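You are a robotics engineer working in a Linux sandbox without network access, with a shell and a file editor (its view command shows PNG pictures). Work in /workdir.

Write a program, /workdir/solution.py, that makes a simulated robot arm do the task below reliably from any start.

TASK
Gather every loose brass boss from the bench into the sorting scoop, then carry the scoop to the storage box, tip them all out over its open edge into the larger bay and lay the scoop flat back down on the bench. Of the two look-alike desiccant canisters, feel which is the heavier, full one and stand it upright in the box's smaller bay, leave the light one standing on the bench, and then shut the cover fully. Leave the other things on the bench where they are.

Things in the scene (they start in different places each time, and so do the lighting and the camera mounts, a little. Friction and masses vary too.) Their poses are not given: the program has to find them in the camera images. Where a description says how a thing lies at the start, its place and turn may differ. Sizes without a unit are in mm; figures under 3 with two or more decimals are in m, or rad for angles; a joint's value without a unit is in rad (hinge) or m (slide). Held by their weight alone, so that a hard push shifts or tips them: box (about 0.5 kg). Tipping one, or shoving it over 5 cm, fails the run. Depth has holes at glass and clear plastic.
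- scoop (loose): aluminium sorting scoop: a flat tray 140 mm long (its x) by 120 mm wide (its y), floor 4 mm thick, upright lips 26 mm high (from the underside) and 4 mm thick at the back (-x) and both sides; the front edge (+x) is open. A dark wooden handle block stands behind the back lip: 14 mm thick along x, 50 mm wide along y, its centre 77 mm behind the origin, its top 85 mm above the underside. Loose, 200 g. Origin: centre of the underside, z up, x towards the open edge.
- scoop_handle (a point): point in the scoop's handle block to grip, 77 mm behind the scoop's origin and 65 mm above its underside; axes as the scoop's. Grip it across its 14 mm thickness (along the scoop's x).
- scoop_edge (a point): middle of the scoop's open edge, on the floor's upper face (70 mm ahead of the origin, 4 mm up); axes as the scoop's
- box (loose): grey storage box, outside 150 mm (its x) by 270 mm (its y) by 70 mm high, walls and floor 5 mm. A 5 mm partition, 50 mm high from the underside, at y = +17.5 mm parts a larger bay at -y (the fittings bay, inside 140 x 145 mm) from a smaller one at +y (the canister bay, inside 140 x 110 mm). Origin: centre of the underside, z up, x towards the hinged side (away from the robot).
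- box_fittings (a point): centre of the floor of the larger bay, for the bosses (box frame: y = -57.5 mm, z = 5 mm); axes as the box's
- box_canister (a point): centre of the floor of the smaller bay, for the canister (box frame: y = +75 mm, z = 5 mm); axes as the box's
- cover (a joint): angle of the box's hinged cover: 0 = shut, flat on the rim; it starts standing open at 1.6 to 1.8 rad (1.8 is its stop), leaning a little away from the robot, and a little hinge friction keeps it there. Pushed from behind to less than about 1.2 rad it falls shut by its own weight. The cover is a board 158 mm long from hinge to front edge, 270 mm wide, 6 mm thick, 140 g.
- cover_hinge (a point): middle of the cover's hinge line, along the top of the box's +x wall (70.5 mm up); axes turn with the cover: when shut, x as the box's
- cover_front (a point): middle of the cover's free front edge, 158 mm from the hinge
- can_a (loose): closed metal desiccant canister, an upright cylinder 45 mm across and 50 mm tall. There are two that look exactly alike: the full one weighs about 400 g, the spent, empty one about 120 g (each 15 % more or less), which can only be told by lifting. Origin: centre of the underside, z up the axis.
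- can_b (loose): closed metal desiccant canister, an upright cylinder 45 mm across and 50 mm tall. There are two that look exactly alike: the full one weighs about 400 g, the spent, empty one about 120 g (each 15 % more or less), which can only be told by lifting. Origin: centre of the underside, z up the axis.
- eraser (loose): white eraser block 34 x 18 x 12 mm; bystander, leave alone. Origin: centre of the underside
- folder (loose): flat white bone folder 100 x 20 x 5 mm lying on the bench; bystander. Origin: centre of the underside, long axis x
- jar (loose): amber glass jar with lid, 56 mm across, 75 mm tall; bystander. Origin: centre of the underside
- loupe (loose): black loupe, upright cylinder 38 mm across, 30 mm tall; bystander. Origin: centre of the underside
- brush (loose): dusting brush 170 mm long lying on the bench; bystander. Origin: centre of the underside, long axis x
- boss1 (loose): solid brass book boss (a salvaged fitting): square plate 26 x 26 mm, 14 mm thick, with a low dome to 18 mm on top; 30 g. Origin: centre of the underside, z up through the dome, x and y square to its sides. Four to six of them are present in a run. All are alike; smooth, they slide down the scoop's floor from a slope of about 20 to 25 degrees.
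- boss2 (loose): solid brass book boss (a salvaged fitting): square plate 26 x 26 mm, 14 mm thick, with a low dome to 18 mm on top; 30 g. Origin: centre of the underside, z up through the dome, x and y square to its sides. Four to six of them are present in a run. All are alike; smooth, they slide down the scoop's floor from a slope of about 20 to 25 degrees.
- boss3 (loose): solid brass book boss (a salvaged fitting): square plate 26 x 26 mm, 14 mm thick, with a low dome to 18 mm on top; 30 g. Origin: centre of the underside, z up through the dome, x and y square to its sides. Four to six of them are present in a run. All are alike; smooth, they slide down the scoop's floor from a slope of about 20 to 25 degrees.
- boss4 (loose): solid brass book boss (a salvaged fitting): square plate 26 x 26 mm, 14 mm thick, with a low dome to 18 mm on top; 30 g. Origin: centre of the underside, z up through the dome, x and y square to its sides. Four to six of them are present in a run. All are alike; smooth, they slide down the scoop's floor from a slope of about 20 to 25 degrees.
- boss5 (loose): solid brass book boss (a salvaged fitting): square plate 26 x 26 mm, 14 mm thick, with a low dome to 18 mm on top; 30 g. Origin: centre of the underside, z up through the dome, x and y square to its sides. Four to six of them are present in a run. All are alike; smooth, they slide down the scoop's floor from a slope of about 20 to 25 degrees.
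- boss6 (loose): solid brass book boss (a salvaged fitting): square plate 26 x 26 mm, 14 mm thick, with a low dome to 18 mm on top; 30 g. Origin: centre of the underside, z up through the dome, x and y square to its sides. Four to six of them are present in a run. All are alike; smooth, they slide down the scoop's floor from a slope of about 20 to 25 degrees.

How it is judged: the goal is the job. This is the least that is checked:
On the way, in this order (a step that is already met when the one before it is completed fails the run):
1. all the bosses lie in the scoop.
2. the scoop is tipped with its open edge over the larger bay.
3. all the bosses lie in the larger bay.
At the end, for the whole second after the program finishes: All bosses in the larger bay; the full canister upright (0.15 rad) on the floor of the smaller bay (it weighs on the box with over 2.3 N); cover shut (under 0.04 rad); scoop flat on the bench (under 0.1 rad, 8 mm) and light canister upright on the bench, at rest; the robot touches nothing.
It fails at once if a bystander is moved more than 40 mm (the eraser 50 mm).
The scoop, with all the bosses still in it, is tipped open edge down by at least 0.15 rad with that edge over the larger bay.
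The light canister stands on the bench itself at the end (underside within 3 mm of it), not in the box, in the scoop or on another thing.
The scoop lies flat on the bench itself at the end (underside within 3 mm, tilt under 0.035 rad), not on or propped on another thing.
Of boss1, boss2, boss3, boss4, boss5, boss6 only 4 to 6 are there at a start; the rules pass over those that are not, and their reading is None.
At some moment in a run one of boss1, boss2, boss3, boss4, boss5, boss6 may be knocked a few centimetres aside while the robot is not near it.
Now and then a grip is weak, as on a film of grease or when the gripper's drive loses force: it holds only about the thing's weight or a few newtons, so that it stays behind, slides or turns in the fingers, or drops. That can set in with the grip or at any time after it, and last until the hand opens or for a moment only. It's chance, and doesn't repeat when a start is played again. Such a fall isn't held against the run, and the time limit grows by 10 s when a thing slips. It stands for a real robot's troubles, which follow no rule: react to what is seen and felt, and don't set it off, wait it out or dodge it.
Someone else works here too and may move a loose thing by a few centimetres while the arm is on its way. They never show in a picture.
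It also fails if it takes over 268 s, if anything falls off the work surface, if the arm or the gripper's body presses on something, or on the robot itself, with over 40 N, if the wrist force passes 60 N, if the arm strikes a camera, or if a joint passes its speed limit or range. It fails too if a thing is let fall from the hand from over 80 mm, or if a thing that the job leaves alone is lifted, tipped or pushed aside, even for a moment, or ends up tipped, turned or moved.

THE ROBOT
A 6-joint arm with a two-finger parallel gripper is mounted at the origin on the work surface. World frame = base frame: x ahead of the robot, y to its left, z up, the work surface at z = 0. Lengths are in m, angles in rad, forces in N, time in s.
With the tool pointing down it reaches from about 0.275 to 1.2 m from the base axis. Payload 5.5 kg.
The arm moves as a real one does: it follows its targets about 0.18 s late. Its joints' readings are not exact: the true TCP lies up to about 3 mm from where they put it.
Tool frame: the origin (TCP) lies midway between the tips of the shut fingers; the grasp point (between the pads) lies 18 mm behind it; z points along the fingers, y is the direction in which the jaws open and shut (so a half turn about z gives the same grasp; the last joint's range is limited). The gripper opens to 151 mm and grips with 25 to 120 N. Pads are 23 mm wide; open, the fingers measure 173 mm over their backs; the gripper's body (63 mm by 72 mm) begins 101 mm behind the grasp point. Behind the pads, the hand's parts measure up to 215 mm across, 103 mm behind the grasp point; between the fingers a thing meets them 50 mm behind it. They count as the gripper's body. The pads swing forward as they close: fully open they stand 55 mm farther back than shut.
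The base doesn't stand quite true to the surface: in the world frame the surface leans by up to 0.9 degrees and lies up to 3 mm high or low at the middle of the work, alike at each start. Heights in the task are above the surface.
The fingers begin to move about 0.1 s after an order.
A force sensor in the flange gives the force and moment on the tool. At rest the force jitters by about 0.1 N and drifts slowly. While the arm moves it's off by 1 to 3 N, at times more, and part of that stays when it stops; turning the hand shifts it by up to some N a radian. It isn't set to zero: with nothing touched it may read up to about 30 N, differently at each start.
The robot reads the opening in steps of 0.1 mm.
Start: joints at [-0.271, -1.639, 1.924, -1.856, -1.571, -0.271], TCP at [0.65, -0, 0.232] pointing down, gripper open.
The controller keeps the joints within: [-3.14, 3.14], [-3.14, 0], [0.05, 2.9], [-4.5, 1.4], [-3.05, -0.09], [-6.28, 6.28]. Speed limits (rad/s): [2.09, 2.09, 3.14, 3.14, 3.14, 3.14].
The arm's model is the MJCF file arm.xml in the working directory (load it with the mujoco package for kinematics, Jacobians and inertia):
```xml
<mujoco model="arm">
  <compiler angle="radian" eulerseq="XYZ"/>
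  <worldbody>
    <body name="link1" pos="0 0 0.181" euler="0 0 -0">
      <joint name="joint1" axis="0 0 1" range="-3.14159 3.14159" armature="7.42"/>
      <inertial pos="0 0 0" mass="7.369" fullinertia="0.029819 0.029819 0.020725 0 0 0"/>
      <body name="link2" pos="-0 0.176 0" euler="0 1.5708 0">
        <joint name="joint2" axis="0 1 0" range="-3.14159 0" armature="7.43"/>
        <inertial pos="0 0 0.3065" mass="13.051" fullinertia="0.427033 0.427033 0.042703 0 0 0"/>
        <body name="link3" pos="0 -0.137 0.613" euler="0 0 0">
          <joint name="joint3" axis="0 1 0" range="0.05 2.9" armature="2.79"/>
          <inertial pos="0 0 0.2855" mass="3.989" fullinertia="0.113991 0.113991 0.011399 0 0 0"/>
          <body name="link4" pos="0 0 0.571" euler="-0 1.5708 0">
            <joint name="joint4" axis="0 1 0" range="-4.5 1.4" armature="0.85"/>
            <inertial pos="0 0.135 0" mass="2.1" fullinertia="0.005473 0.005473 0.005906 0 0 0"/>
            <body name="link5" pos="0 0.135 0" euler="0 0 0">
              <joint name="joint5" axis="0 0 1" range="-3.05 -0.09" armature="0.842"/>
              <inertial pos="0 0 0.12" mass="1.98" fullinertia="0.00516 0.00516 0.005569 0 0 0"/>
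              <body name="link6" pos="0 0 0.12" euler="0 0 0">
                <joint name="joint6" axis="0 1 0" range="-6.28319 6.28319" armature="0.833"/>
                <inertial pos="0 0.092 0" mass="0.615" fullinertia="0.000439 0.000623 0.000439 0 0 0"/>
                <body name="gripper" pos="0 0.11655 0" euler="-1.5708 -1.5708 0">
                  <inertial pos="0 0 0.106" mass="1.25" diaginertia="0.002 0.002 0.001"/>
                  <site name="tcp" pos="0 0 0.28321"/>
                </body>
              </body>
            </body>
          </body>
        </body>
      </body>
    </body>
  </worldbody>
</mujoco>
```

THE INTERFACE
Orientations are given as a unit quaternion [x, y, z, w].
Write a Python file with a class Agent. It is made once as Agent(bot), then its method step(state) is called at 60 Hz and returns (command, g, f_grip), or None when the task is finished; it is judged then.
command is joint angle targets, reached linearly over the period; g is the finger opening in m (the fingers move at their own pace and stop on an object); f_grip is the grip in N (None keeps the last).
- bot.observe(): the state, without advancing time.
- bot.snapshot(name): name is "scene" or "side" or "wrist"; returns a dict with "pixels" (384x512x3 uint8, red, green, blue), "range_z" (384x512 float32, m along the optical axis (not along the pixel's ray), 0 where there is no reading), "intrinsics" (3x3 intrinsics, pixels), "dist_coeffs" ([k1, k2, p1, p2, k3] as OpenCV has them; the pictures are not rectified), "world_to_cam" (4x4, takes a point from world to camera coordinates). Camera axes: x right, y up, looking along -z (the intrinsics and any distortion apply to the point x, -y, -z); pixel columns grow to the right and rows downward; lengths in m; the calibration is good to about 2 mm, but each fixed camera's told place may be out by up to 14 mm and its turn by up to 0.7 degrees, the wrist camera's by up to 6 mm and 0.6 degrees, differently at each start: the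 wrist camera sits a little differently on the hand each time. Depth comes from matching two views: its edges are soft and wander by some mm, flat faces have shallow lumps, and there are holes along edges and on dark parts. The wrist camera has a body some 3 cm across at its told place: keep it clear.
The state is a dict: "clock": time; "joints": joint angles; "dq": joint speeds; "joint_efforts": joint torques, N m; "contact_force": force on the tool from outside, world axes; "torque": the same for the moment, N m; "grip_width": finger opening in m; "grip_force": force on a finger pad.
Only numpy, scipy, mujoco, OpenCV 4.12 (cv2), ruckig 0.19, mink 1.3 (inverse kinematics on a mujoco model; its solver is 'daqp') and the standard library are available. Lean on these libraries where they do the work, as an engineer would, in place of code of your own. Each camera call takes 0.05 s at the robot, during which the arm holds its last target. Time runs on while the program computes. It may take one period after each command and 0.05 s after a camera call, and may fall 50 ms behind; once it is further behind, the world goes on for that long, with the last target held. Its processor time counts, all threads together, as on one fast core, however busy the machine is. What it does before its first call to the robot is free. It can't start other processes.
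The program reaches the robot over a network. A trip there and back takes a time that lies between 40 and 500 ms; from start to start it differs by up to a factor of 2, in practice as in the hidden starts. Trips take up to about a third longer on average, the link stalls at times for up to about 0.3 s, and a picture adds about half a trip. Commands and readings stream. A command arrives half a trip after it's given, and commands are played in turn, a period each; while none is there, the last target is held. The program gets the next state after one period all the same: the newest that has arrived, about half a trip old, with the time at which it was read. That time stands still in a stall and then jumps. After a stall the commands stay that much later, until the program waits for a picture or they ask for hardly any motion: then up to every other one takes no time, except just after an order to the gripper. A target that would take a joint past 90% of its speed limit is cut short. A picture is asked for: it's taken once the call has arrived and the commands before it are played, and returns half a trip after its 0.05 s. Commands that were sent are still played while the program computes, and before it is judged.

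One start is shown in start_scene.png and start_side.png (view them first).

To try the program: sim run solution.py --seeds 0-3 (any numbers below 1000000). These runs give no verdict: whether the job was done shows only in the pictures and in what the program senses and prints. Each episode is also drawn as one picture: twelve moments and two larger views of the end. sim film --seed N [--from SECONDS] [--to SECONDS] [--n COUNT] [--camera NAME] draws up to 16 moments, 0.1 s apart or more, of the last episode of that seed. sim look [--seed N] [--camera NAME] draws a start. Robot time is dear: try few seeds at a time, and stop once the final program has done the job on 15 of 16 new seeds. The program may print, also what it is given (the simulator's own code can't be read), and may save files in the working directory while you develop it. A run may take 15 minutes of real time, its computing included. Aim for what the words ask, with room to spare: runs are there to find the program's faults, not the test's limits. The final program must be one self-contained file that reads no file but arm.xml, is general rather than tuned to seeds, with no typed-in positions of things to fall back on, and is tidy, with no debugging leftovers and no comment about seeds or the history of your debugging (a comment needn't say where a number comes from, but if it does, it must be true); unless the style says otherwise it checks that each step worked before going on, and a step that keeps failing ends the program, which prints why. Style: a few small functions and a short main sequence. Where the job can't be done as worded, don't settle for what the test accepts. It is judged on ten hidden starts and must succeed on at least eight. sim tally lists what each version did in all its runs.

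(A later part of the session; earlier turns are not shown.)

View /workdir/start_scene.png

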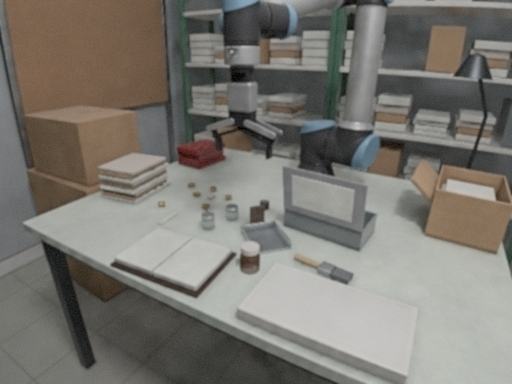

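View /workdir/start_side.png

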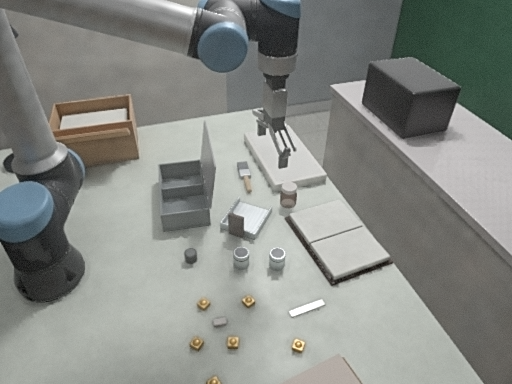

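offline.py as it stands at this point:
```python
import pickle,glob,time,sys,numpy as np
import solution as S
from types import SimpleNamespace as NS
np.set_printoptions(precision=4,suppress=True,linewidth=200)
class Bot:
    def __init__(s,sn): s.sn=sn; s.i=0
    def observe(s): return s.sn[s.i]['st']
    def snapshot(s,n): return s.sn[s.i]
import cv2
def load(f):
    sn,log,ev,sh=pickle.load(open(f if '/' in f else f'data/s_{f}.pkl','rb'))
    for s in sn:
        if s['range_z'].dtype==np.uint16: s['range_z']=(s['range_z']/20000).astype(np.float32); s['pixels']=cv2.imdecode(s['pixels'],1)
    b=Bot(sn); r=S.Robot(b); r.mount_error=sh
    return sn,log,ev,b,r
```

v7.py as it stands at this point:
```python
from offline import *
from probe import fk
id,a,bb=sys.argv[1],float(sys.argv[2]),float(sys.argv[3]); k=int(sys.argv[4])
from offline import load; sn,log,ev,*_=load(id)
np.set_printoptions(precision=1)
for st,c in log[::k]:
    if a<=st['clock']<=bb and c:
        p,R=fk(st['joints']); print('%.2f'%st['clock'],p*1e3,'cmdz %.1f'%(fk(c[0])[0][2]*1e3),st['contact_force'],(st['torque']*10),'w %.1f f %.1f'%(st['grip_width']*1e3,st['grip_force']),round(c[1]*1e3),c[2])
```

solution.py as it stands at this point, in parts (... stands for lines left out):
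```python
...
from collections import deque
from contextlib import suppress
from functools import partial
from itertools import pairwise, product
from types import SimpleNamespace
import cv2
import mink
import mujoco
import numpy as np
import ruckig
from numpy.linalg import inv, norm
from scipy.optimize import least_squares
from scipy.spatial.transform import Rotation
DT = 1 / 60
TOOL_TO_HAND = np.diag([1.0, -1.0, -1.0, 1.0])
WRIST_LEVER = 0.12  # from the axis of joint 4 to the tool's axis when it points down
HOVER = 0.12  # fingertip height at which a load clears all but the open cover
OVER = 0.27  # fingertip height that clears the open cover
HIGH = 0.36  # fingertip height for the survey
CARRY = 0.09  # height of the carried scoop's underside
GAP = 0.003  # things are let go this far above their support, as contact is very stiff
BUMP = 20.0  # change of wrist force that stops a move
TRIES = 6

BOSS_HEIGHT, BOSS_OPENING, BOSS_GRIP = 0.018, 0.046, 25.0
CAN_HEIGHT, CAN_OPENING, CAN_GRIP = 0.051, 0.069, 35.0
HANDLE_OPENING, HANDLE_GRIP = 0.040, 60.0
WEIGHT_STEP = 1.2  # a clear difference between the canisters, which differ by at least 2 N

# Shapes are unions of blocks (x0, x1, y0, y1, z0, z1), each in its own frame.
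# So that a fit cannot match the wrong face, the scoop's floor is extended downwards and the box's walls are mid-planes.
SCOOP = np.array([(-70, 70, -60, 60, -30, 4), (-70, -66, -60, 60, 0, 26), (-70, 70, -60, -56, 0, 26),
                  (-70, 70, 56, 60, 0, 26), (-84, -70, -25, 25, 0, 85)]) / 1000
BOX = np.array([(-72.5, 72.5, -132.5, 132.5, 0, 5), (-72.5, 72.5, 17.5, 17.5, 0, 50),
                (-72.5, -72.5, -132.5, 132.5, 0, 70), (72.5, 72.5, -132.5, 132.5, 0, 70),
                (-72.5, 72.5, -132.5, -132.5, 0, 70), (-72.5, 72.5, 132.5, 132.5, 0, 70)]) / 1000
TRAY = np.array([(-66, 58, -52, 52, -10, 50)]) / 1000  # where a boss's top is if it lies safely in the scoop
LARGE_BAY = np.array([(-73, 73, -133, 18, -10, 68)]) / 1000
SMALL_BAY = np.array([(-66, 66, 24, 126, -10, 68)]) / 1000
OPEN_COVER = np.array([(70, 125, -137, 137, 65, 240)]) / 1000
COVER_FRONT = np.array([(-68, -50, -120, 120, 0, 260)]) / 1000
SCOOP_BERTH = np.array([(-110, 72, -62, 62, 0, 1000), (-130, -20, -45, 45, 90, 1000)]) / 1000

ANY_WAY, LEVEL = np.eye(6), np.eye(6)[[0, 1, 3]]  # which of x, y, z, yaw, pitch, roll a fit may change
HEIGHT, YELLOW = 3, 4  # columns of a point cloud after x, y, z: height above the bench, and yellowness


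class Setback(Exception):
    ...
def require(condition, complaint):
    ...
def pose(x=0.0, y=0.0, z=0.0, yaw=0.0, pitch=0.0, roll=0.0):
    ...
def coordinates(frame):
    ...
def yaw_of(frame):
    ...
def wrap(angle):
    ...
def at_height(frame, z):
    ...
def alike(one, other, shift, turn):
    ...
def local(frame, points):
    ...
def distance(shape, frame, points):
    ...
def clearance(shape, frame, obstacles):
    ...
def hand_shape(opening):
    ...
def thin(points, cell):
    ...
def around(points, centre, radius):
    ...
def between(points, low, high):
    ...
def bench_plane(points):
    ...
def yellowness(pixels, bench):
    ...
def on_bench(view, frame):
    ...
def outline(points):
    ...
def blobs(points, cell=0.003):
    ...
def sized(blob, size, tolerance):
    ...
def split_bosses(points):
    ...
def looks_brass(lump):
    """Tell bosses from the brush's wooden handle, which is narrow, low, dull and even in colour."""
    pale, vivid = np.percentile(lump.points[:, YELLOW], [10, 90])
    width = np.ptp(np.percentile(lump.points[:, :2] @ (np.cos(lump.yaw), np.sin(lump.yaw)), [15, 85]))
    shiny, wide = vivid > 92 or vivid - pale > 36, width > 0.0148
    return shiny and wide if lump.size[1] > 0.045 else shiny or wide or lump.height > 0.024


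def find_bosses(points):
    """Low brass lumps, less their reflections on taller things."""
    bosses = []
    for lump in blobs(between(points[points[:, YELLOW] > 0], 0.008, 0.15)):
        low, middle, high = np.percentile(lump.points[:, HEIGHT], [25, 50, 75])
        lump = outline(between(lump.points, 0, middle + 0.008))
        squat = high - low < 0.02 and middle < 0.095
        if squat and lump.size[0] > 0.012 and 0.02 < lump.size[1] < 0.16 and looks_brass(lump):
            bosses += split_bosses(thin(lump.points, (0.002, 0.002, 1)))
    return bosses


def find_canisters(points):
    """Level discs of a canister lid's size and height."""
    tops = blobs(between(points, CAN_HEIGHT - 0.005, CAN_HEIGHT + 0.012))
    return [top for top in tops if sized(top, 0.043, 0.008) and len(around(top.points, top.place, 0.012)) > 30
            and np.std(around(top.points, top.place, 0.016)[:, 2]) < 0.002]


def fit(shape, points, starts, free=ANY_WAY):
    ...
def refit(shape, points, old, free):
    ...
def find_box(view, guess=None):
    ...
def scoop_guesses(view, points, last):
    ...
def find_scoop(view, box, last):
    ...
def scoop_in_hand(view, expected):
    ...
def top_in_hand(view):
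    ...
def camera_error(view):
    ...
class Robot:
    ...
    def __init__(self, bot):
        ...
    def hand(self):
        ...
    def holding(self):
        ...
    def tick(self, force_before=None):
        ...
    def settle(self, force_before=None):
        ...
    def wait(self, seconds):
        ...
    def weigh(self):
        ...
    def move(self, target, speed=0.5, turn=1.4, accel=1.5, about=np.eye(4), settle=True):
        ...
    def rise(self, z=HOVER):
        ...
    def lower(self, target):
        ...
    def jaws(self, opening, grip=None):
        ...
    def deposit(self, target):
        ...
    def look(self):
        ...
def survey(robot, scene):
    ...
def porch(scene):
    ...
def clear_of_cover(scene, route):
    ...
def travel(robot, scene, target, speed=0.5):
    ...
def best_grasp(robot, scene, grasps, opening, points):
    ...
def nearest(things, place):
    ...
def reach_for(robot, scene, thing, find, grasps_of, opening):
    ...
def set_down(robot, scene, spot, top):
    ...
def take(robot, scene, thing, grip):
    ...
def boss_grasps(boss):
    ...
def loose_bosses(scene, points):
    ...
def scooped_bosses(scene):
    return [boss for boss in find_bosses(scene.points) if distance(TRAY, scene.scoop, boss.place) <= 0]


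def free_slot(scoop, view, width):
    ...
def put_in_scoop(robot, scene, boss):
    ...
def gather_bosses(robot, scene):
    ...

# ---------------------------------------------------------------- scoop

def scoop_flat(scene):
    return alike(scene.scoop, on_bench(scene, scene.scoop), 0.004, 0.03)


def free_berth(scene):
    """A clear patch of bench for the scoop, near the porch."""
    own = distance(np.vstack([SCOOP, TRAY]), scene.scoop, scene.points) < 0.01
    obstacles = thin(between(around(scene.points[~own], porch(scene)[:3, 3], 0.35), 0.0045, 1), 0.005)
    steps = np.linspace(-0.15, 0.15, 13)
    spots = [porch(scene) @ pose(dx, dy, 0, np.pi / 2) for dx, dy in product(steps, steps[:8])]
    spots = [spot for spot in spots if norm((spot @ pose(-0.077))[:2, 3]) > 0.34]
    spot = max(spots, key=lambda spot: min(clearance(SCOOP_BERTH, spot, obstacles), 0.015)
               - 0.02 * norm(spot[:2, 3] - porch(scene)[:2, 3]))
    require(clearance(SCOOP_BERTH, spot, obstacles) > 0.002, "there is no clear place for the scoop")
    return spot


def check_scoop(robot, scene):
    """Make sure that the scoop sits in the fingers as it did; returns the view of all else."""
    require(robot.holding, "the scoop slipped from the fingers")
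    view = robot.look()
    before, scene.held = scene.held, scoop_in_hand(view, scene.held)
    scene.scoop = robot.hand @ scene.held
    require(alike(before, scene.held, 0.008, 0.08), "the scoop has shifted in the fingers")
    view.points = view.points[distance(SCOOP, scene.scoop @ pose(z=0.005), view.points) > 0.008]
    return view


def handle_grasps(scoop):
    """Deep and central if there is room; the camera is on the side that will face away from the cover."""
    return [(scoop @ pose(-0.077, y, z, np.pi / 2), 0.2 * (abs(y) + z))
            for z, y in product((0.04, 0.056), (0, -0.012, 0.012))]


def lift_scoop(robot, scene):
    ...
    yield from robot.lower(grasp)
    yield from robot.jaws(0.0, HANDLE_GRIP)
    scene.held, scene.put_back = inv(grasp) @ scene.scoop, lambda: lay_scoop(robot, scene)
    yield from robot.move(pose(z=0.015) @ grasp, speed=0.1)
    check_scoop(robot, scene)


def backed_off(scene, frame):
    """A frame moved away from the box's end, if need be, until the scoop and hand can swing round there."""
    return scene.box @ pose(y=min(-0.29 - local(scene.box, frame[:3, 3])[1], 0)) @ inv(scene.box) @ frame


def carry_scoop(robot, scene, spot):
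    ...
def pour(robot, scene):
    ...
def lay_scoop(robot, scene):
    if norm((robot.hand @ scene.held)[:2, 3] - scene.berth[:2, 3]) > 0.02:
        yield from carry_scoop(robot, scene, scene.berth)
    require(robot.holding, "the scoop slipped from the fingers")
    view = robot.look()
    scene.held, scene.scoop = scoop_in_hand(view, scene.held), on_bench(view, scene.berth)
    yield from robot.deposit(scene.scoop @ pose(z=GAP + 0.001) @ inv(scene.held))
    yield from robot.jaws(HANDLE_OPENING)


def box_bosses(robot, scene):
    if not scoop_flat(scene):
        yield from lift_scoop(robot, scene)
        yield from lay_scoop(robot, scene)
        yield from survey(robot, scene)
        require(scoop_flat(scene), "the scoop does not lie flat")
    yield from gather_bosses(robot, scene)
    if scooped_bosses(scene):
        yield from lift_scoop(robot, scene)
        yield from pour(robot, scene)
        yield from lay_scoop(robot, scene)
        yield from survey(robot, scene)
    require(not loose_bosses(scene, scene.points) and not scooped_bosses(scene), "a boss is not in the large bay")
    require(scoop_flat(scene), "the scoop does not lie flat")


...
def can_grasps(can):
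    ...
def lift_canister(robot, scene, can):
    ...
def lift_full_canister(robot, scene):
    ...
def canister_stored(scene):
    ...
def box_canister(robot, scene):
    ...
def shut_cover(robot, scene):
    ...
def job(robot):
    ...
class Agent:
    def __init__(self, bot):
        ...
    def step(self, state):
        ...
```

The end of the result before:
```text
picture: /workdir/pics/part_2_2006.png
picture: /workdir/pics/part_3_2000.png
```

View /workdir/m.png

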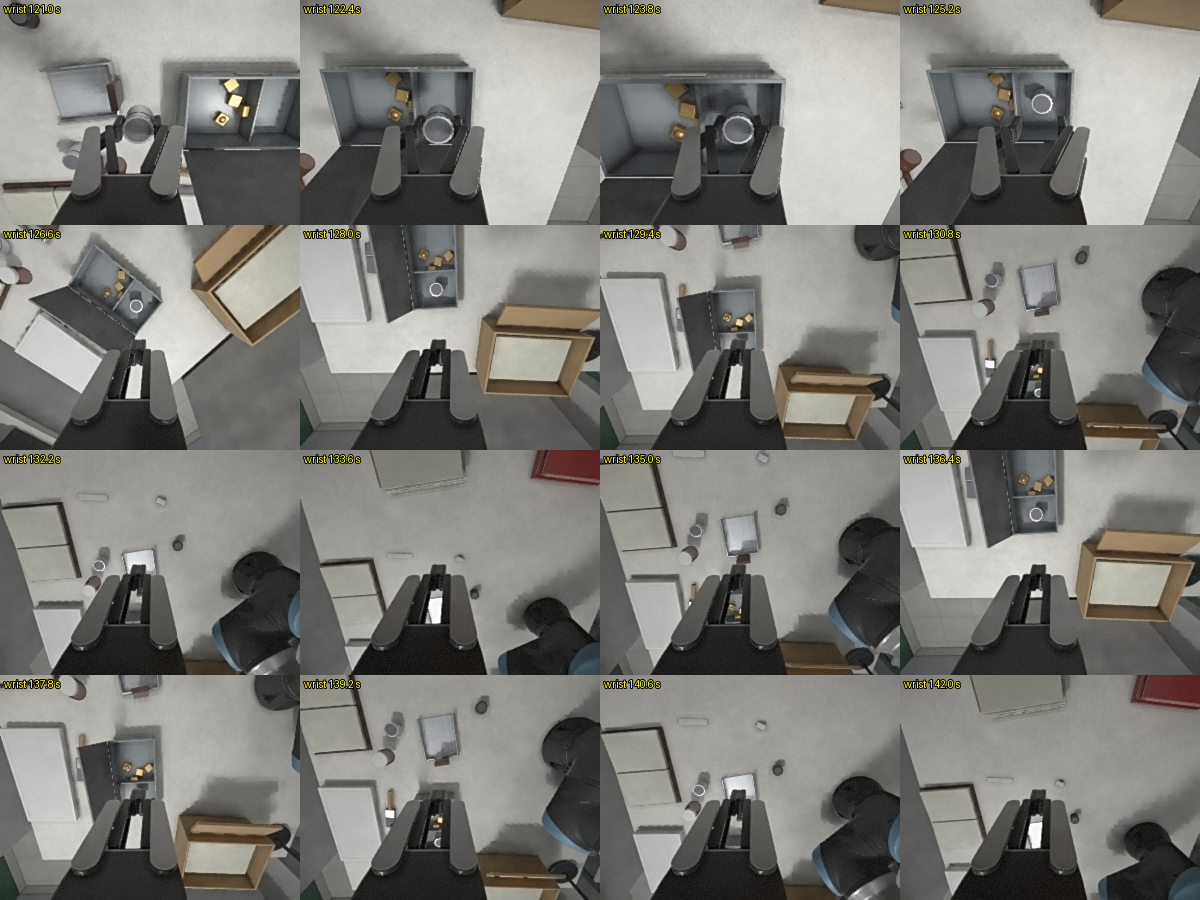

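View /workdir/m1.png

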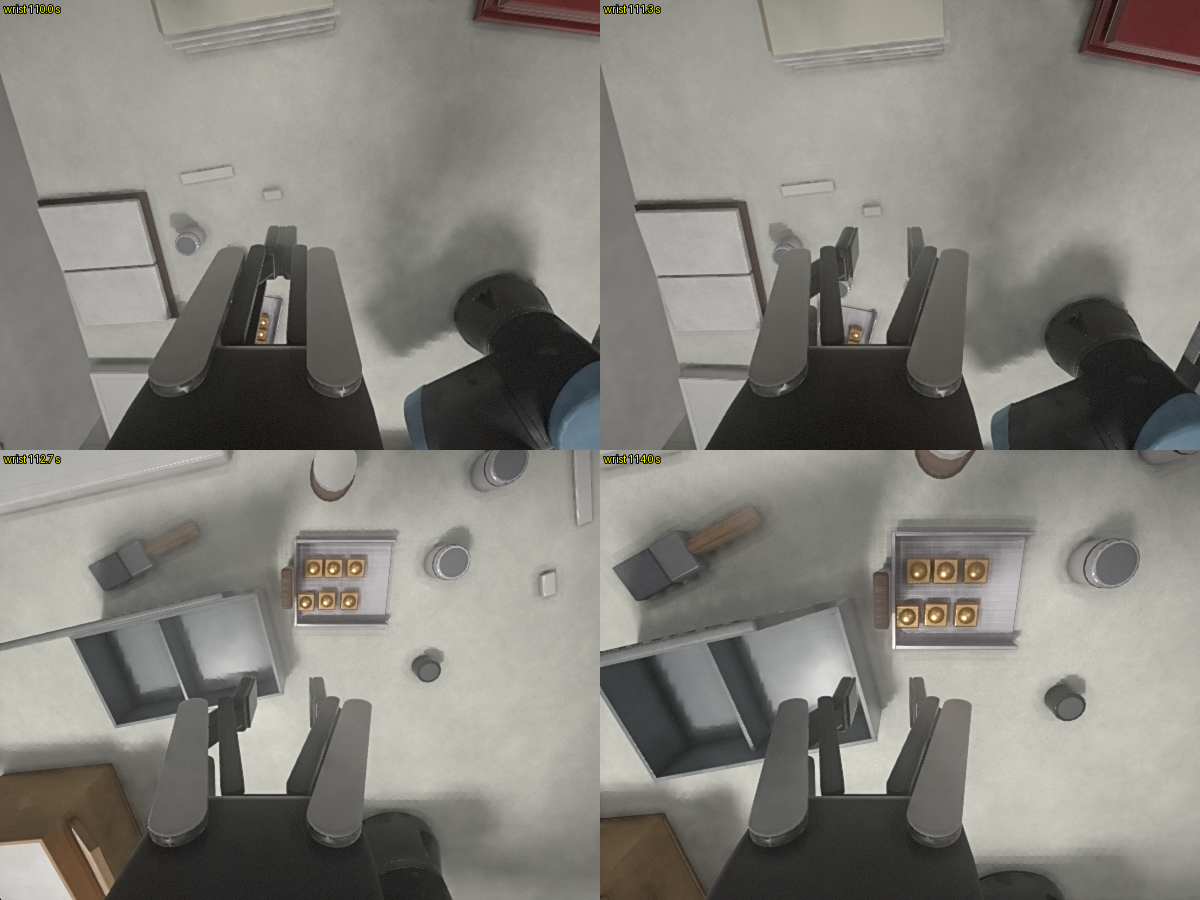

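```bash
cd /workdir; python - <<'E'
s=open('solution.py').read()
def rep(a,b):
    global s
    assert s.count(a)==1,(a,s.count(a)); s=s.replace(a,b)
def span(a,b,new):
    global s
    i=s.index(a); j=s.index(b,i); s=s[:i]+new+s[j:]
rep("HANDLE_OPENING, HANDLE_GRIP = 0.040, 60.0","HANDLE_OPENING, HANDLE_GRIP = 0.030, 60.0")
span("def handle_grasps","def backed_off",'''def handle_grasps(scoop, leans=(0,)):
    """Deep and central if there is room; the camera is on the side that will face away from the cover."""
    return [(scoop @ pose(-0.077, y, z, np.pi / 2, lean), 0.2 * (abs(y) + z) + 0.003 * abs(lean))
            for lean, z, y in product(leans, (0.04, 0.056), (0, -0.012, 0.012))]


def lift_scoop(robot, scene):
    """Grip the handle and lift a little. A scoop that lies propped up or cramped is only taken to a clear place."""
    grasp, _ = handle_grasps(scene.scoop)[0]
    flat = scoop_flat(scene)
    yield from robot.rise()
    robot.opening = HANDLE_OPENING
    yield from travel(robot, scene, at_height(grasp, max(HOVER, grasp[2, 3] + 0.1)) @ pose(-0.06))
    yield from robot.jaws(HANDLE_OPENING)
    view = robot.look()
    scene.scoop = refit(SCOOP, view.points, scene.scoop, ANY_WAY)
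    others = view.points[distance(SCOOP, scene.scoop, view.points) > 0.012]
    grasp, room = best_grasp(robot, scene, handle_grasps(scene.scoop), HANDLE_OPENING, others)
    handy = flat and room > 0.002
    if room <= 0.002:
        leaning = handle_grasps(scene.scoop, (-0.7, -0.45, 0.45, 0.7))
        grasp, room = best_grasp(robot, scene, leaning, HANDLE_OPENING, others)
        require(room > 0.001, "there is no room for the hand at the scoop's handle")
        yield from robot.rise(HIGH)
    scene.berth = scene.scoop if handy else free_berth(scene)
    yield from robot.lower(grasp)
    yield from robot.jaws(0.0, HANDLE_GRIP)
    scene.held, scene.put_back = inv(grasp) @ scene.scoop, lambda: lay_scoop(robot, scene)
    yield from robot.move(pose(z=0.015) @ grasp, speed=0.1)
    check_scoop(robot, scene)
    require(handy, "the scoop lies awkwardly and is moved first")


''')
rep("    if norm((robot.hand @ scene.held)[:2, 3] - scene.berth[:2, 3]) > 0.02:","    if not alike(robot.hand @ scene.held, scene.berth, 0.03, 0.3):")
span("def box_bosses","    require(not loose_bosses(scene, scene.points) and",'''def box_bosses(robot, scene):
    if scoop_flat(scene):
        yield from gather_bosses(robot, scene)
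    if scooped_bosses(scene) or not scoop_flat(scene):
        yield from lift_scoop(robot, scene)
        yield from pour(robot, scene)
        yield from lay_scoop(robot, scene)
        yield from survey(robot, scene)
''')
rep('''    yield from robot.deposit(scene.scoop @ pose(z=GAP + 0.001) @ inv(scene.held))
    yield from robot.jaws(HANDLE_OPENING)
''','''    target = scene.scoop @ pose(z=GAP + 0.001) @ inv(scene.held)
    yield from robot.move(pose(z=0.012) @ target, speed=0.2, accel=0.8, settle=False)
    yield from robot.deposit(target)
    yield from robot.jaws(HANDLE_OPENING)
''')
open('solution.py','w').write(s)
E
python mkdev.py; sim run dev.py --seeds 2000,2006,221,226 | grep -v "picture"; cat > v21.py <<'E'
from offline import *
np.set_printoptions(precision=1)
R=[]
for f in sorted(glob.glob('data/s_*')):
  sn,log,ev,b,r=load(f); first=1
  for k,(t,n,i) in enumerate(ev):
    if n=='survey':
      i+=first; first=0; vs=[]; m=5 if k+1==len(ev) else min(5,ev[k+1][2]-i)
      if i+m>len(sn): continue
      for b.i in range(i,i+m): vs.append(r.look())
      P=np.vstack([v.points for v in vs]); box=S.find_box(NS(plane=vs[2].plane,points=P))
      for Q in (P[S.distance(S.SMALL_BAY,box,P)<0],P[(P[:,1]<.05)&(P[:,1]>-.47)&(P[:,0]>.4)&(P[:,0]<.72)]):
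        for x in S.blobs(S.between(Q,.046,.063)):
          c=S.around(x.points,x.place,.016)
          if x.size[0]>.028 and x.size[1]<.08 and len(c)>30 and x.height<.061: R.append([*x.size*1e3,len(S.around(x.points,x.place,.012)),c[:,2].std()*1e3,c[:,3].std()*1e3,x.height*1e3])
R=np.array(R); print(len(R)); print(np.percentile(R,[0,2,50,98,100],axis=0))
E
python v21.py
```

```text
seed 2000: ran (156.5 s, 4.33 s of it while the program computed)
  peaks (forces smoothed over 0.04 s; joint_speed as a share of its limit): {'wrist_N': 17.13, 'joint_speed': 0.78}; upsets: ['boss1 was moved 18 mm at 10.5 s', 'boss3 knocked at 47.0 s']
  printed:
    id 5390
    19.3 s, box_bosses: a boss slipped from the fingers
    110.3 s, box_bosses: too few bosses are in the scoop
    119.1 s, box_bosses: too few bosses are in the scoop
    128.1 s, box_bosses: too few bosses are in the scoop
    137.0 s, box_bosses: too few bosses are in the scoop
    154.7 s, box_bosses: the scoop lies awkwardly and is moved first
    giving up: box_bosses failed 6 times
    survey@0 reach_fo@9 put_in_s@15 survey@19 reach_fo@28 put_in_s@34 reach_fo@40 put_in_s@46 reach_fo@53 put_in_s@59 reach_fo@65 put_in_s@71 reach_fo@78 put_in_s@83 reach_fo@90 put_in_s@95 survey@102 survey@110 survey@119 survey@128 survey@137 lift_sco@146
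seed 2006: ran (141.68 s, 2.88 s of it while the program computed)
  peaks (forces smoothed over 0.04 s; joint_speed as a share of its limit): {'wrist_N': 11.06, 'joint_speed': 0.68}; upsets: ['boss1 was moved 24 mm at 10.6 s', 'boss2 knocked at 51.9 s']
  printed:
    id 1725
    the full canister weighs 3.7 N, the other 1.1 N
    job done
    survey@0 reach_fo@9 put_in_s@15 reach_fo@19 put_in_s@26 reach_fo@30 put_in_s@36 reach_fo@41 put_in_s@47 survey@51 lift_sco@60 pour@67 lay_scoo@77 survey@85 lift_can@94 reach_fo@94 set_down@101 lift_can@103 reach_fo@103 set_down@110 lift_can@111 reach_fo@111 set_down@123 survey@125 shut_cov@134
seed 221: ran (142.12 s, 3.01 s of it while the program computed)
  peaks (forces smoothed over 0.04 s; joint_speed as a share of its limit): {'wrist_N': 8.61, 'joint_speed': 0.71}; upsets: ['boss1 was moved 17 mm at 16.0 s']
  printed:
    id 596
    the full canister weighs 3.4 N, the other 1.3 N
    job done
    survey@0 reach_fo@9 put_in_s@15 reach_fo@20 put_in_s@25 reach_fo@30 put_in_s@36 reach_fo@41 put_in_s@47 reach_fo@52 put_in_s@58 survey@63 lift_sco@72 pour@78 lay_scoo@87 survey@93 lift_can@102 reach_fo@102 set_down@110 lift_can@111 reach_fo@111 set_down@123 survey@125 shut_cov@134
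seed 226: ran (182.09 s, 3.92 s of it while the program computed)
  peaks (forces smoothed over 0.04 s; joint_speed as a share of its limit): {'wrist_N': 10.03, 'joint_speed': 0.74}; upsets: ['boss1 was moved 32 mm at 10.9 s', 'boss4 knocked at 32.0 s']
  printed:
    id 506
    88.3 s, box_bosses: the scoop has shifted in the fingers
    the full canister weighs 3.8 N, the other 1.3 N
    job done
    survey@0 reach_fo@9 put_in_s@15 reach_fo@20 put_in_s@26 reach_fo@31 put_in_s@37 reach_fo@42 put_in_s@48 reach_fo@52 put_in_s@58 reach_fo@63 put_in_s@68 survey@73 lift_sco@82 lay_scoo@88 survey@90 lift_sco@99 pour@106 lay_scoo@116 survey@124 lift_can@133 reach_fo@133 set_down@141 lift_can@142 reach_fo@142 set_down@150 lift_can@151 reach_fo@151 set_down@163 survey@165 shut_cov@174
4 run
156
[[ 36.6  38.8 115.    0.9   0.9  51.7]
 [ 37.9  39.7 132.2   0.9   0.9  51.8]
 [ 40.7  42.5 261.    1.1   1.   52.3]
 [ 42.6  46.1 309.8   1.6   1.1  57.5]
 [ 43.   47.  316.    1.6   1.2  57.9]]
```

```bash
cd /workdir; cat > v22.py <<'E'
from offline import *
ims=[]
sn,log,ev,b,r=load('5390')
for t,n,i in ev:
    if n=='survey' and t>100:
      vs=[]
      for b.i in range(i,i+5): vs.append(r.look())
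      P=np.vstack([v.points for v in vs]); P=S.around(P,np.array([.55,0]),.2); im=np.zeros((500,500,3),np.uint8)
      Q=S.between(P[P[:,4]>0],.008,.15); c=np.median(Q[:,:2],0); k=(abs(Q[:,:2]-c)<.08).all(1); Q=Q[k]
      im[(250+(Q[:,0]-c[0])*3000).astype(int),(250+(Q[:,1]-c[1])*3000).astype(int)]=cv2.applyColorMap(np.clip(Q[:,3]*7000,0,255).astype(np.uint8),cv2.COLORMAP_TURBO)[:,0]; ims.append(cv2.dilate(im,np.ones((2,2))))
      print(t,[(l.size.round(3).tolist(),bool(S.looks_brass(l)),len(S.find_bosses(l.points))) for l in S.blobs(Q)])
ims=ims[:3]+[cv2.resize(sn[i+2]['pixels'][...,::-1],(666,500))]
cv2.imwrite('m.png',np.hstack(ims))
E
python v22.py; python v7.py 5390 149 156 14 | cut -c1-100; sim film --seed 2000 --from 148 --to 156 --n 8 --camera side; cp $(ls -t pics/part*2000* | head -1) m1.png
```

View /workdir/m.png

View /workdir/m1.png

```text
101.575 [([0.029, 0.086], True, 3), ([0.03, 0.083], True, 3)]
110.3083 [([0.029, 0.088], True, 3), ([0.03, 0.082], True, 3)]
119.1333 [([0.029, 0.087], True, 3), ([0.03, 0.085], True, 3)]
128.0917 [([0.027, 0.089], False, 0), ([0.03, 0.08], True, 3)]
136.9917 [([0.029, 0.087], True, 3), ([0.031, 0.083], True, 3)]
149.45 [505.6 109.6 136.1] cmdz 136.2 [-4.1  0.2  3.3] [1.  1.8 1.1] w 30.0 f 0.0 30 25.0
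149.68 [505.4 109.7 137. ] cmdz 168.3 [-4.2 -0.1  2.5] [1.  1.6 1.1] w 30.0 f 0.0 30 25.0
149.92 [505.4 109.7 169. ] cmdz 270.6 [-5.7 -0.5  0.3] [0.8 1.8 1.3] w 30.0 f 0.0 30 25.0
150.15 [507.5 109.4 261.1] cmdz 349.6 [-3.7  1.1  3.4] [0.8 1.4 1. ] w 30.0 f 0.0 30 25.0
150.62 [505.9 109.6 358.1] cmdz 359.9 [-4.7  0.9  3.7] [1.1 2.  1.1] w 30.0 f 0.0 30 25.0
150.85 [507.1 109.4 359.5] cmdz 349.5 [-6.2  0.7  3.6] [1.6 4.9 1.1] w 30.0 f 0.0 30 25.0
151.08 [543.8 103.4 351.4] cmdz 319.8 [-7.9 -0.1  3.9] [1.6 5.2 1.2] w 30.0 f 0.0 30 25.0
151.32 [641.5  86.7 328. ] cmdz 293.0 [-5.2 -0.   4.3] [-0.7 -9.3  1.5] w 30.0 f 0.0 30 25.0
151.55 [734.5  70.3 298.9] cmdz 286.6 [-1.7 -0.   2.7] [ -3.2 -23.2   1.6] w 30.0 f 0.0 30 25.0
151.78 [764.5  65.1 286.9] cmdz 271.0 [-4.5  0.2  3.3] [ -2.7 -21.2   1.7] w 30.0 f 0.0 30 25.0
152.02 [754.9  67.  269.7] cmdz 215.7 [-4.7  1.4  5.8] [ -2.5 -19.4   1.7] w 30.0 f 0.0 30 25.0
152.25 [715.7  74.  220.2] cmdz 157.4 [-5.8  0.6  4.3] [ -2.5 -19.4   1.6] w 30.0 f 0.0 30 25.0
152.48 [669.2  82.3 162.5] cmdz 99.1 [-4.7 -0.   3.2] [ -2.4 -19.3   1.6] w 30.0 f 0.0 30 25.0
152.72 [622.2  90.7 104. ] cmdz 51.1 [-6.3  1.5  3.6] [ -2.6 -19.4   1.5] w 30.0 f 0.0 30 25.0
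152.95 [583.9  97.6  57.7] cmdz 43.9 [-7.2  1.5  3. ] [ -2.5 -19.4   1.4] w 30.0 f 0.0 30 25.0
153.18 [573.   99.5  44.5] cmdz 35.8 [-5.4 -0.1  4.4] [ -2.3 -19.2   1.7] w 30.0 f 0.0 30 25.0
153.42 [567.  100.5  37.2] cmdz 35.7 [-5.7  0.6  3.9] [ -2.4 -19.2   1.6] w 30.0 f 0.0 30 25.0
153.65 [566.  100.7  35.8] cmdz 35.7 [-5.6  0.5  3.8] [ -2.4 -19.2   1.7] w 30.0 f 0.0 0 60.0
153.88 [566.1 100.7  36. ] cmdz 35.7 [-5.1  0.3 10.2] [ 1.7 -6.   1.4] w 11.8 f 60.1 0 60.0
154.12 [566.1 100.7  36. ] cmdz 40.0 [-4.7  0.1 10.2] [ 0.8 -7.   1.8] w 11.8 f 60.1 0 60.0
154.35 [565.7 100.8  40.6] cmdz 50.7 [-5.3 -0.2 -0.4] [ -2.4 -29.6   1.8] w 11.7 f 59.7 0 60.0
154.58 [566.  100.7  49.3] cmdz 50.7 [-5.8  0.7 -0.1] [ -2.5 -28.8   1.5] w 11.7 f 59.7 0 60.0
picture: /workdir/pics/part_4_2000.png
Traceback (most recent call last):
  File "/workdir/v22.py", line 12, in <module>
    ims=ims[:3]+[cv2.resize(sn[i+2]['pixels'][...,::-1],(666,500))]
                            ~~^^^^^
IndexError: list index out of range
```

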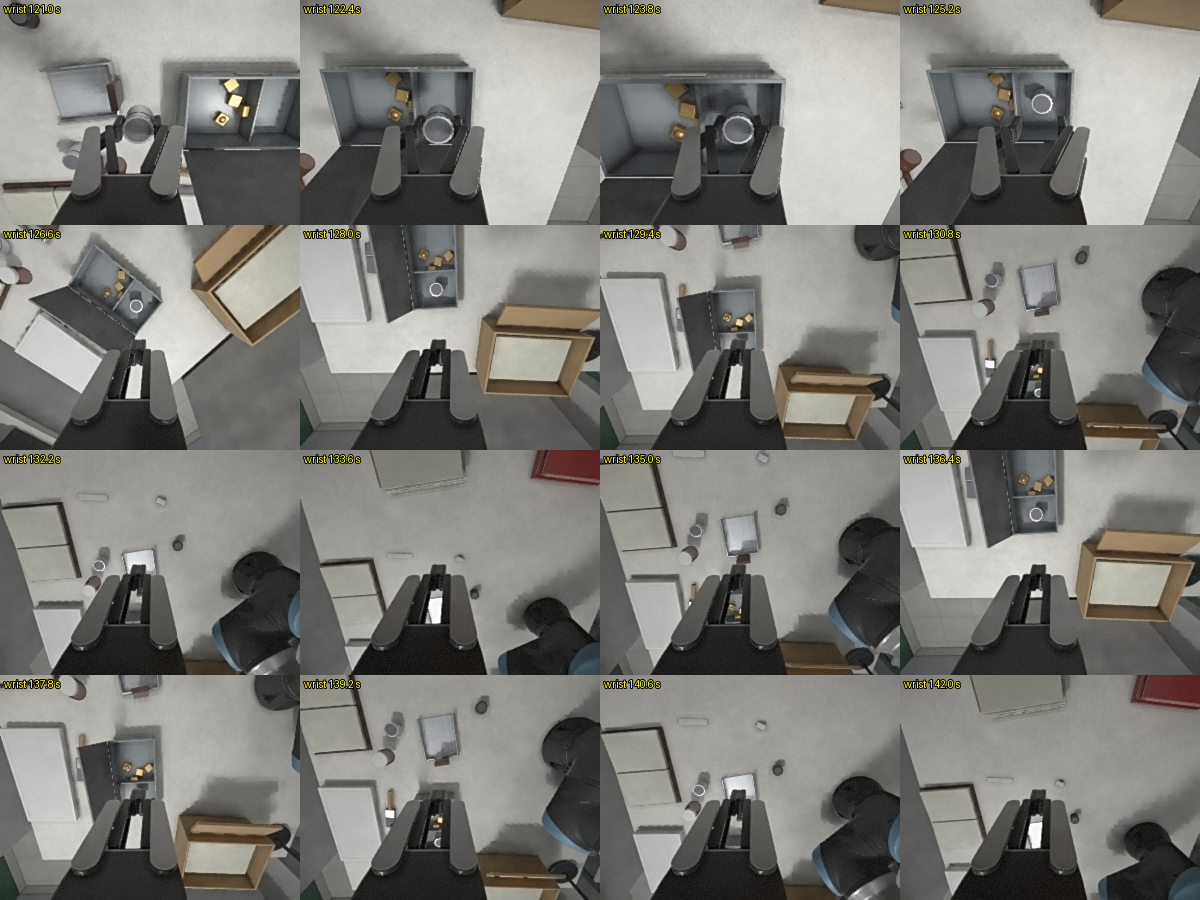

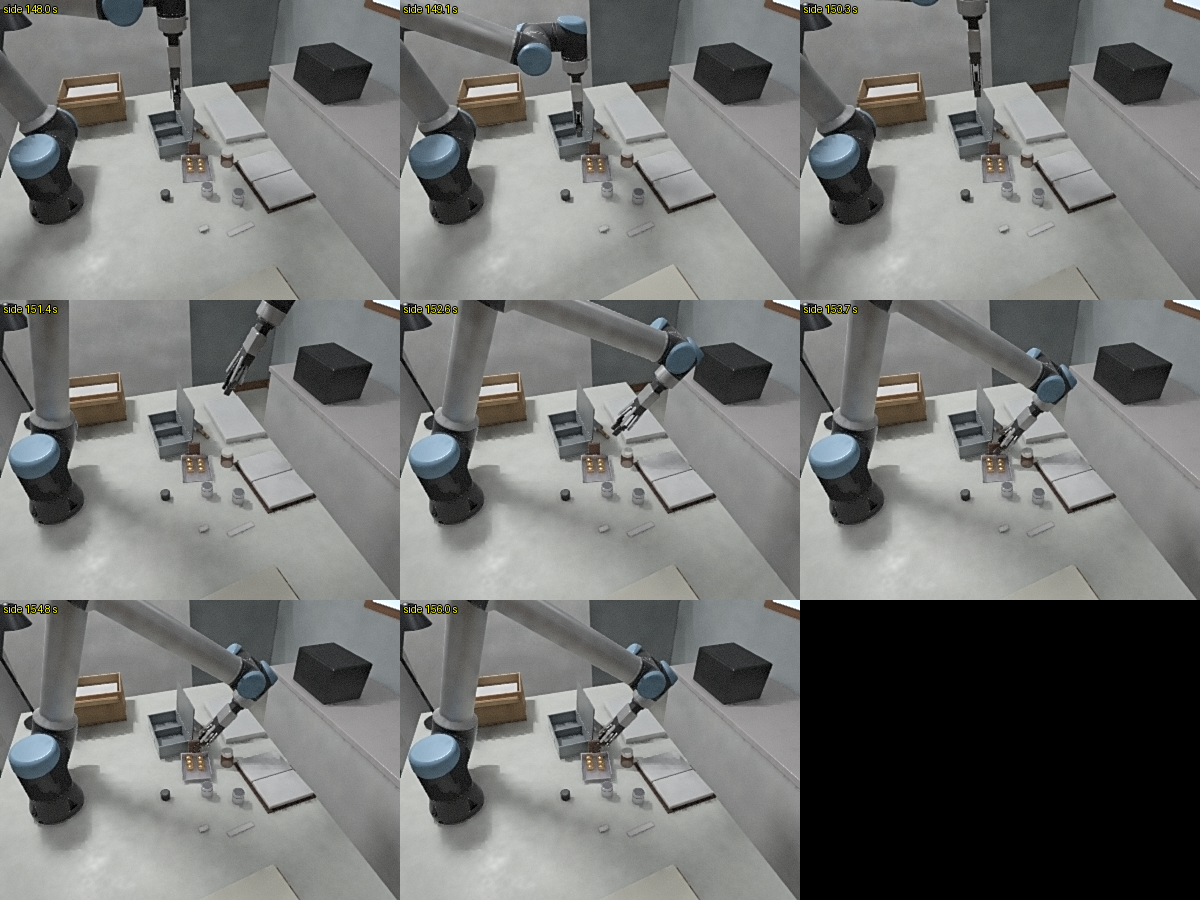

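```bash
cd /workdir; python - <<'E'
s=open('solution.py').read()
def rep(a,b):
    global s
    assert s.count(a)==1,(a,s.count(a)); s=s.replace(a,b)
def span(a,b,new):
    global s
    i=s.index(a); j=s.index(b,i); s=s[:i]+new+s[j:]
rep('''def find_bosses(points):
    """Low brass lumps, less their reflections on taller things."""''','''def find_bosses(points, accept=looks_brass):
    """Low yellow lumps that pass a test, less their reflections on taller things."""''')
rep("and looks_brass(lump):","and accept(lump):")
rep("    return [boss for boss in find_bosses(scene.points) if distance(TRAY, scene.scoop, boss.place) <= 0]",
'''    tray = scene.points[distance(TRAY, scene.scoop, scene.points) < 0.015]
    return [boss for boss in find_bosses(tray, lambda lump: True) if distance(TRAY, scene.scoop, boss.place) <= 0]''')
rep("sized(top, 0.043, 0.008)","sized(top, 0.042, 0.009)")
rep("np.std(around(top.points, top.place, 0.016)[:, 2]) < 0.002","np.std(around(top.points, top.place, 0.014)[:, HEIGHT]) < 0.002")
span("def free_berth","def check_scoop",'''def in_reach(hand):
    """Whether both the fingers and the wrist keep well away from the base."""
    return min(norm((hand @ pose(z=z))[:2, 3]) for z in (0, 0.4)) > 0.33


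def free_berth(scene, grasp):
    """The nearest clear patch of bench for the scoop and the hand that grasps it."""
    centre, grasp = scene.scoop[:3, 3], inv(scene.scoop) @ grasp
    own = distance(np.vstack([SCOOP, TRAY]), scene.scoop, scene.points) < 0.012
    obstacles = thin(between(around(scene.points[~own], centre, 0.35), 0.0045, 1), 0.006)
    steps = np.linspace(-0.16, 0.16, 17)
    spots = [on_bench(scene, pose(dx, dy) @ scene.scoop) for dx, dy in product(steps, steps[:10])]
    spots = [spot for spot in spots if in_reach(spot @ grasp) and local(scene.box, spot[:3, 3])[1] < -0.2]

    def room(spot):
        near = around(obstacles, spot[:3, 3], 0.22)
        return min(clearance(SCOOP_BERTH, spot, near), clearance(hand_shape(HANDLE_OPENING), spot @ grasp, near), 0.015)

    spot = max(spots, key=lambda spot: room(spot) - 0.02 * norm(spot[:3, 3] - centre), default=None)
    require(spot is not None and room(spot) > 0.002, "there is no clear place for the scoop")
    return spot


''')
rep("leaning = handle_grasps(scene.scoop, (-0.7, -0.45, 0.45, 0.7))","leaning = [pair for pair in handle_grasps(scene.scoop, (0, -0.45, 0.45, -0.7, 0.7)) if in_reach(pair[0])]\n        require(leaning, \"the scoop is out of reach\")")
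rep("else free_berth(scene)","else free_berth(scene, grasp)")
rep("(-130, -20, -45, 45, 90, 1000)","(-130, -20, -45, 45, 90, 1000)")
open('solution.py','w').write(s)
E
sed -i "s/^PLAN=.*/PLAN={2220:('pour',7.9)}/" inj.py; python mkdev.py inj.py; sim run dev.py --seeds 2000,13,222,2004
```

```text
seed 2000: ran (212.37 s, 5.36 s of it while the program computed)
  peaks (forces smoothed over 0.04 s; joint_speed as a share of its limit): {'wrist_N': 9.58, 'joint_speed': 0.81}; upsets: ['boss1 was moved 18 mm at 10.5 s', 'boss3 knocked at 47.6 s']
  printed:
    id 5390
    55.9 s, box_bosses: a boss slipped from the fingers
    118.8 s, box_bosses: the scoop lies awkwardly and is moved first
    the full canister weighs 4.1 N, the other 1.1 N
    job done
    survey@0 reach_fo@9 put_in_s@15 reach_fo@21 put_in_s@27 reach_fo@34 put_in_s@40 reach_fo@46 put_in_s@52 survey@56 reach_fo@64 put_in_s@70 reach_fo@77 put_in_s@83 reach_fo@89 put_in_s@95 survey@101 lift_sco@110 lay_scoo@119 survey@121 lift_sco@130 pour@137 lay_scoo@147 survey@155 lift_can@164 reach_fo@164 set_down@172 lift_can@174 reach_fo@174 set_down@180 lift_can@182 reach_fo@182 carrycan@189 set_down@193 survey@195 shut_cov@204
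seed 13: ran (174.17 s, 5.25 s of it while the program computed)
  peaks (forces smoothed over 0.04 s; joint_speed as a share of its limit): {'wrist_N': 9.26, 'joint_speed': 0.72}; upsets: ['scoop was moved 32 mm at 15.7 s', 'boss2 knocked at 45.9 s']
  printed:
    id 2220
    inject drop ('pour', 7.9) 72.2083
    76.4 s, box_bosses: the scoop slipped from the fingers
    92.7 s, box_bosses: the scoop has shifted in the fingers
    the full canister weighs 4.4 N, the other 1.4 N
    job done
    survey@0 reach_fo@9 put_in_s@14 reach_fo@19 put_in_s@25 reach_fo@30 put_in_s@35 reach_fo@40 put_in_s@45 survey@49 lift_sco@58 pour@64 lay_scoo@74 survey@76 lift_sco@85 lay_scoo@93 survey@98 lift_sco@107 pour@113 lay_scoo@121 survey@127 lift_can@135 reach_fo@135 set_down@143 lift_can@144 reach_fo@144 carrycan@151 set_down@155 survey@157 shut_cov@166
seed 222: ran (154.9 s, 3.57 s of it while the program computed)
  peaks (forces smoothed over 0.04 s; joint_speed as a share of its limit): {'wrist_N': 11.12, 'joint_speed': 0.72}; upsets: ['boss1 was moved 31 mm at 13.5 s', 'boss2 knocked at 29.0 s']
  printed:
    id 1161
    the full canister weighs 3.9 N, the other 1.1 N
    job done
    survey@0 reach_fo@9 put_in_s@15 reach_fo@20 put_in_s@25 reach_fo@29 put_in_s@35 reach_fo@39 put_in_s@46 reach_fo@50 put_in_s@57 reach_fo@62 put_in_s@69 survey@74 lift_sco@84 pour@90 lay_scoo@100 survey@107 lift_can@116 reach_fo@116 set_down@124 lift_can@125 reach_fo@125 carrycan@132 set_down@136 survey@138 shut_cov@147
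seed 2004: ran (150.59 s, 3.38 s of it while the program computed)
  peaks (forces smoothed over 0.04 s; joint_speed as a share of its limit): {'wrist_N': 11.22, 'joint_speed': 0.68}; upsets: ['boss1 was moved 35 mm at 10.3 s', 'boss1 knocked at 35.1 s']
  printed:
    id 973
    the full canister weighs 3.2 N, the other 1.0 N
    job done
    survey@0 reach_fo@9 put_in_s@14 reach_fo@19 put_in_s@25 reach_fo@29 put_in_s@35 reach_fo@39 put_in_s@45 reach_fo@49 put_in_s@54 reach_fo@59 put_in_s@64 survey@69 lift_sco@78 pour@84 lay_scoo@94 survey@102 lift_can@111 reach_fo@111 set_down@119 lift_can@120 reach_fo@120 carrycan@127 set_down@132 survey@134 shut_cov@143
seed 13 drawn, picture: /workdir/pics/film_112_13.png
seed 222 drawn, picture: /workdir/pics/film_112_222.png
seed 2000 drawn, picture: /workdir/pics/film_112_2000.png
seed 2004 drawn, picture: /workdir/pics/film_112_2004.png
4 run
```

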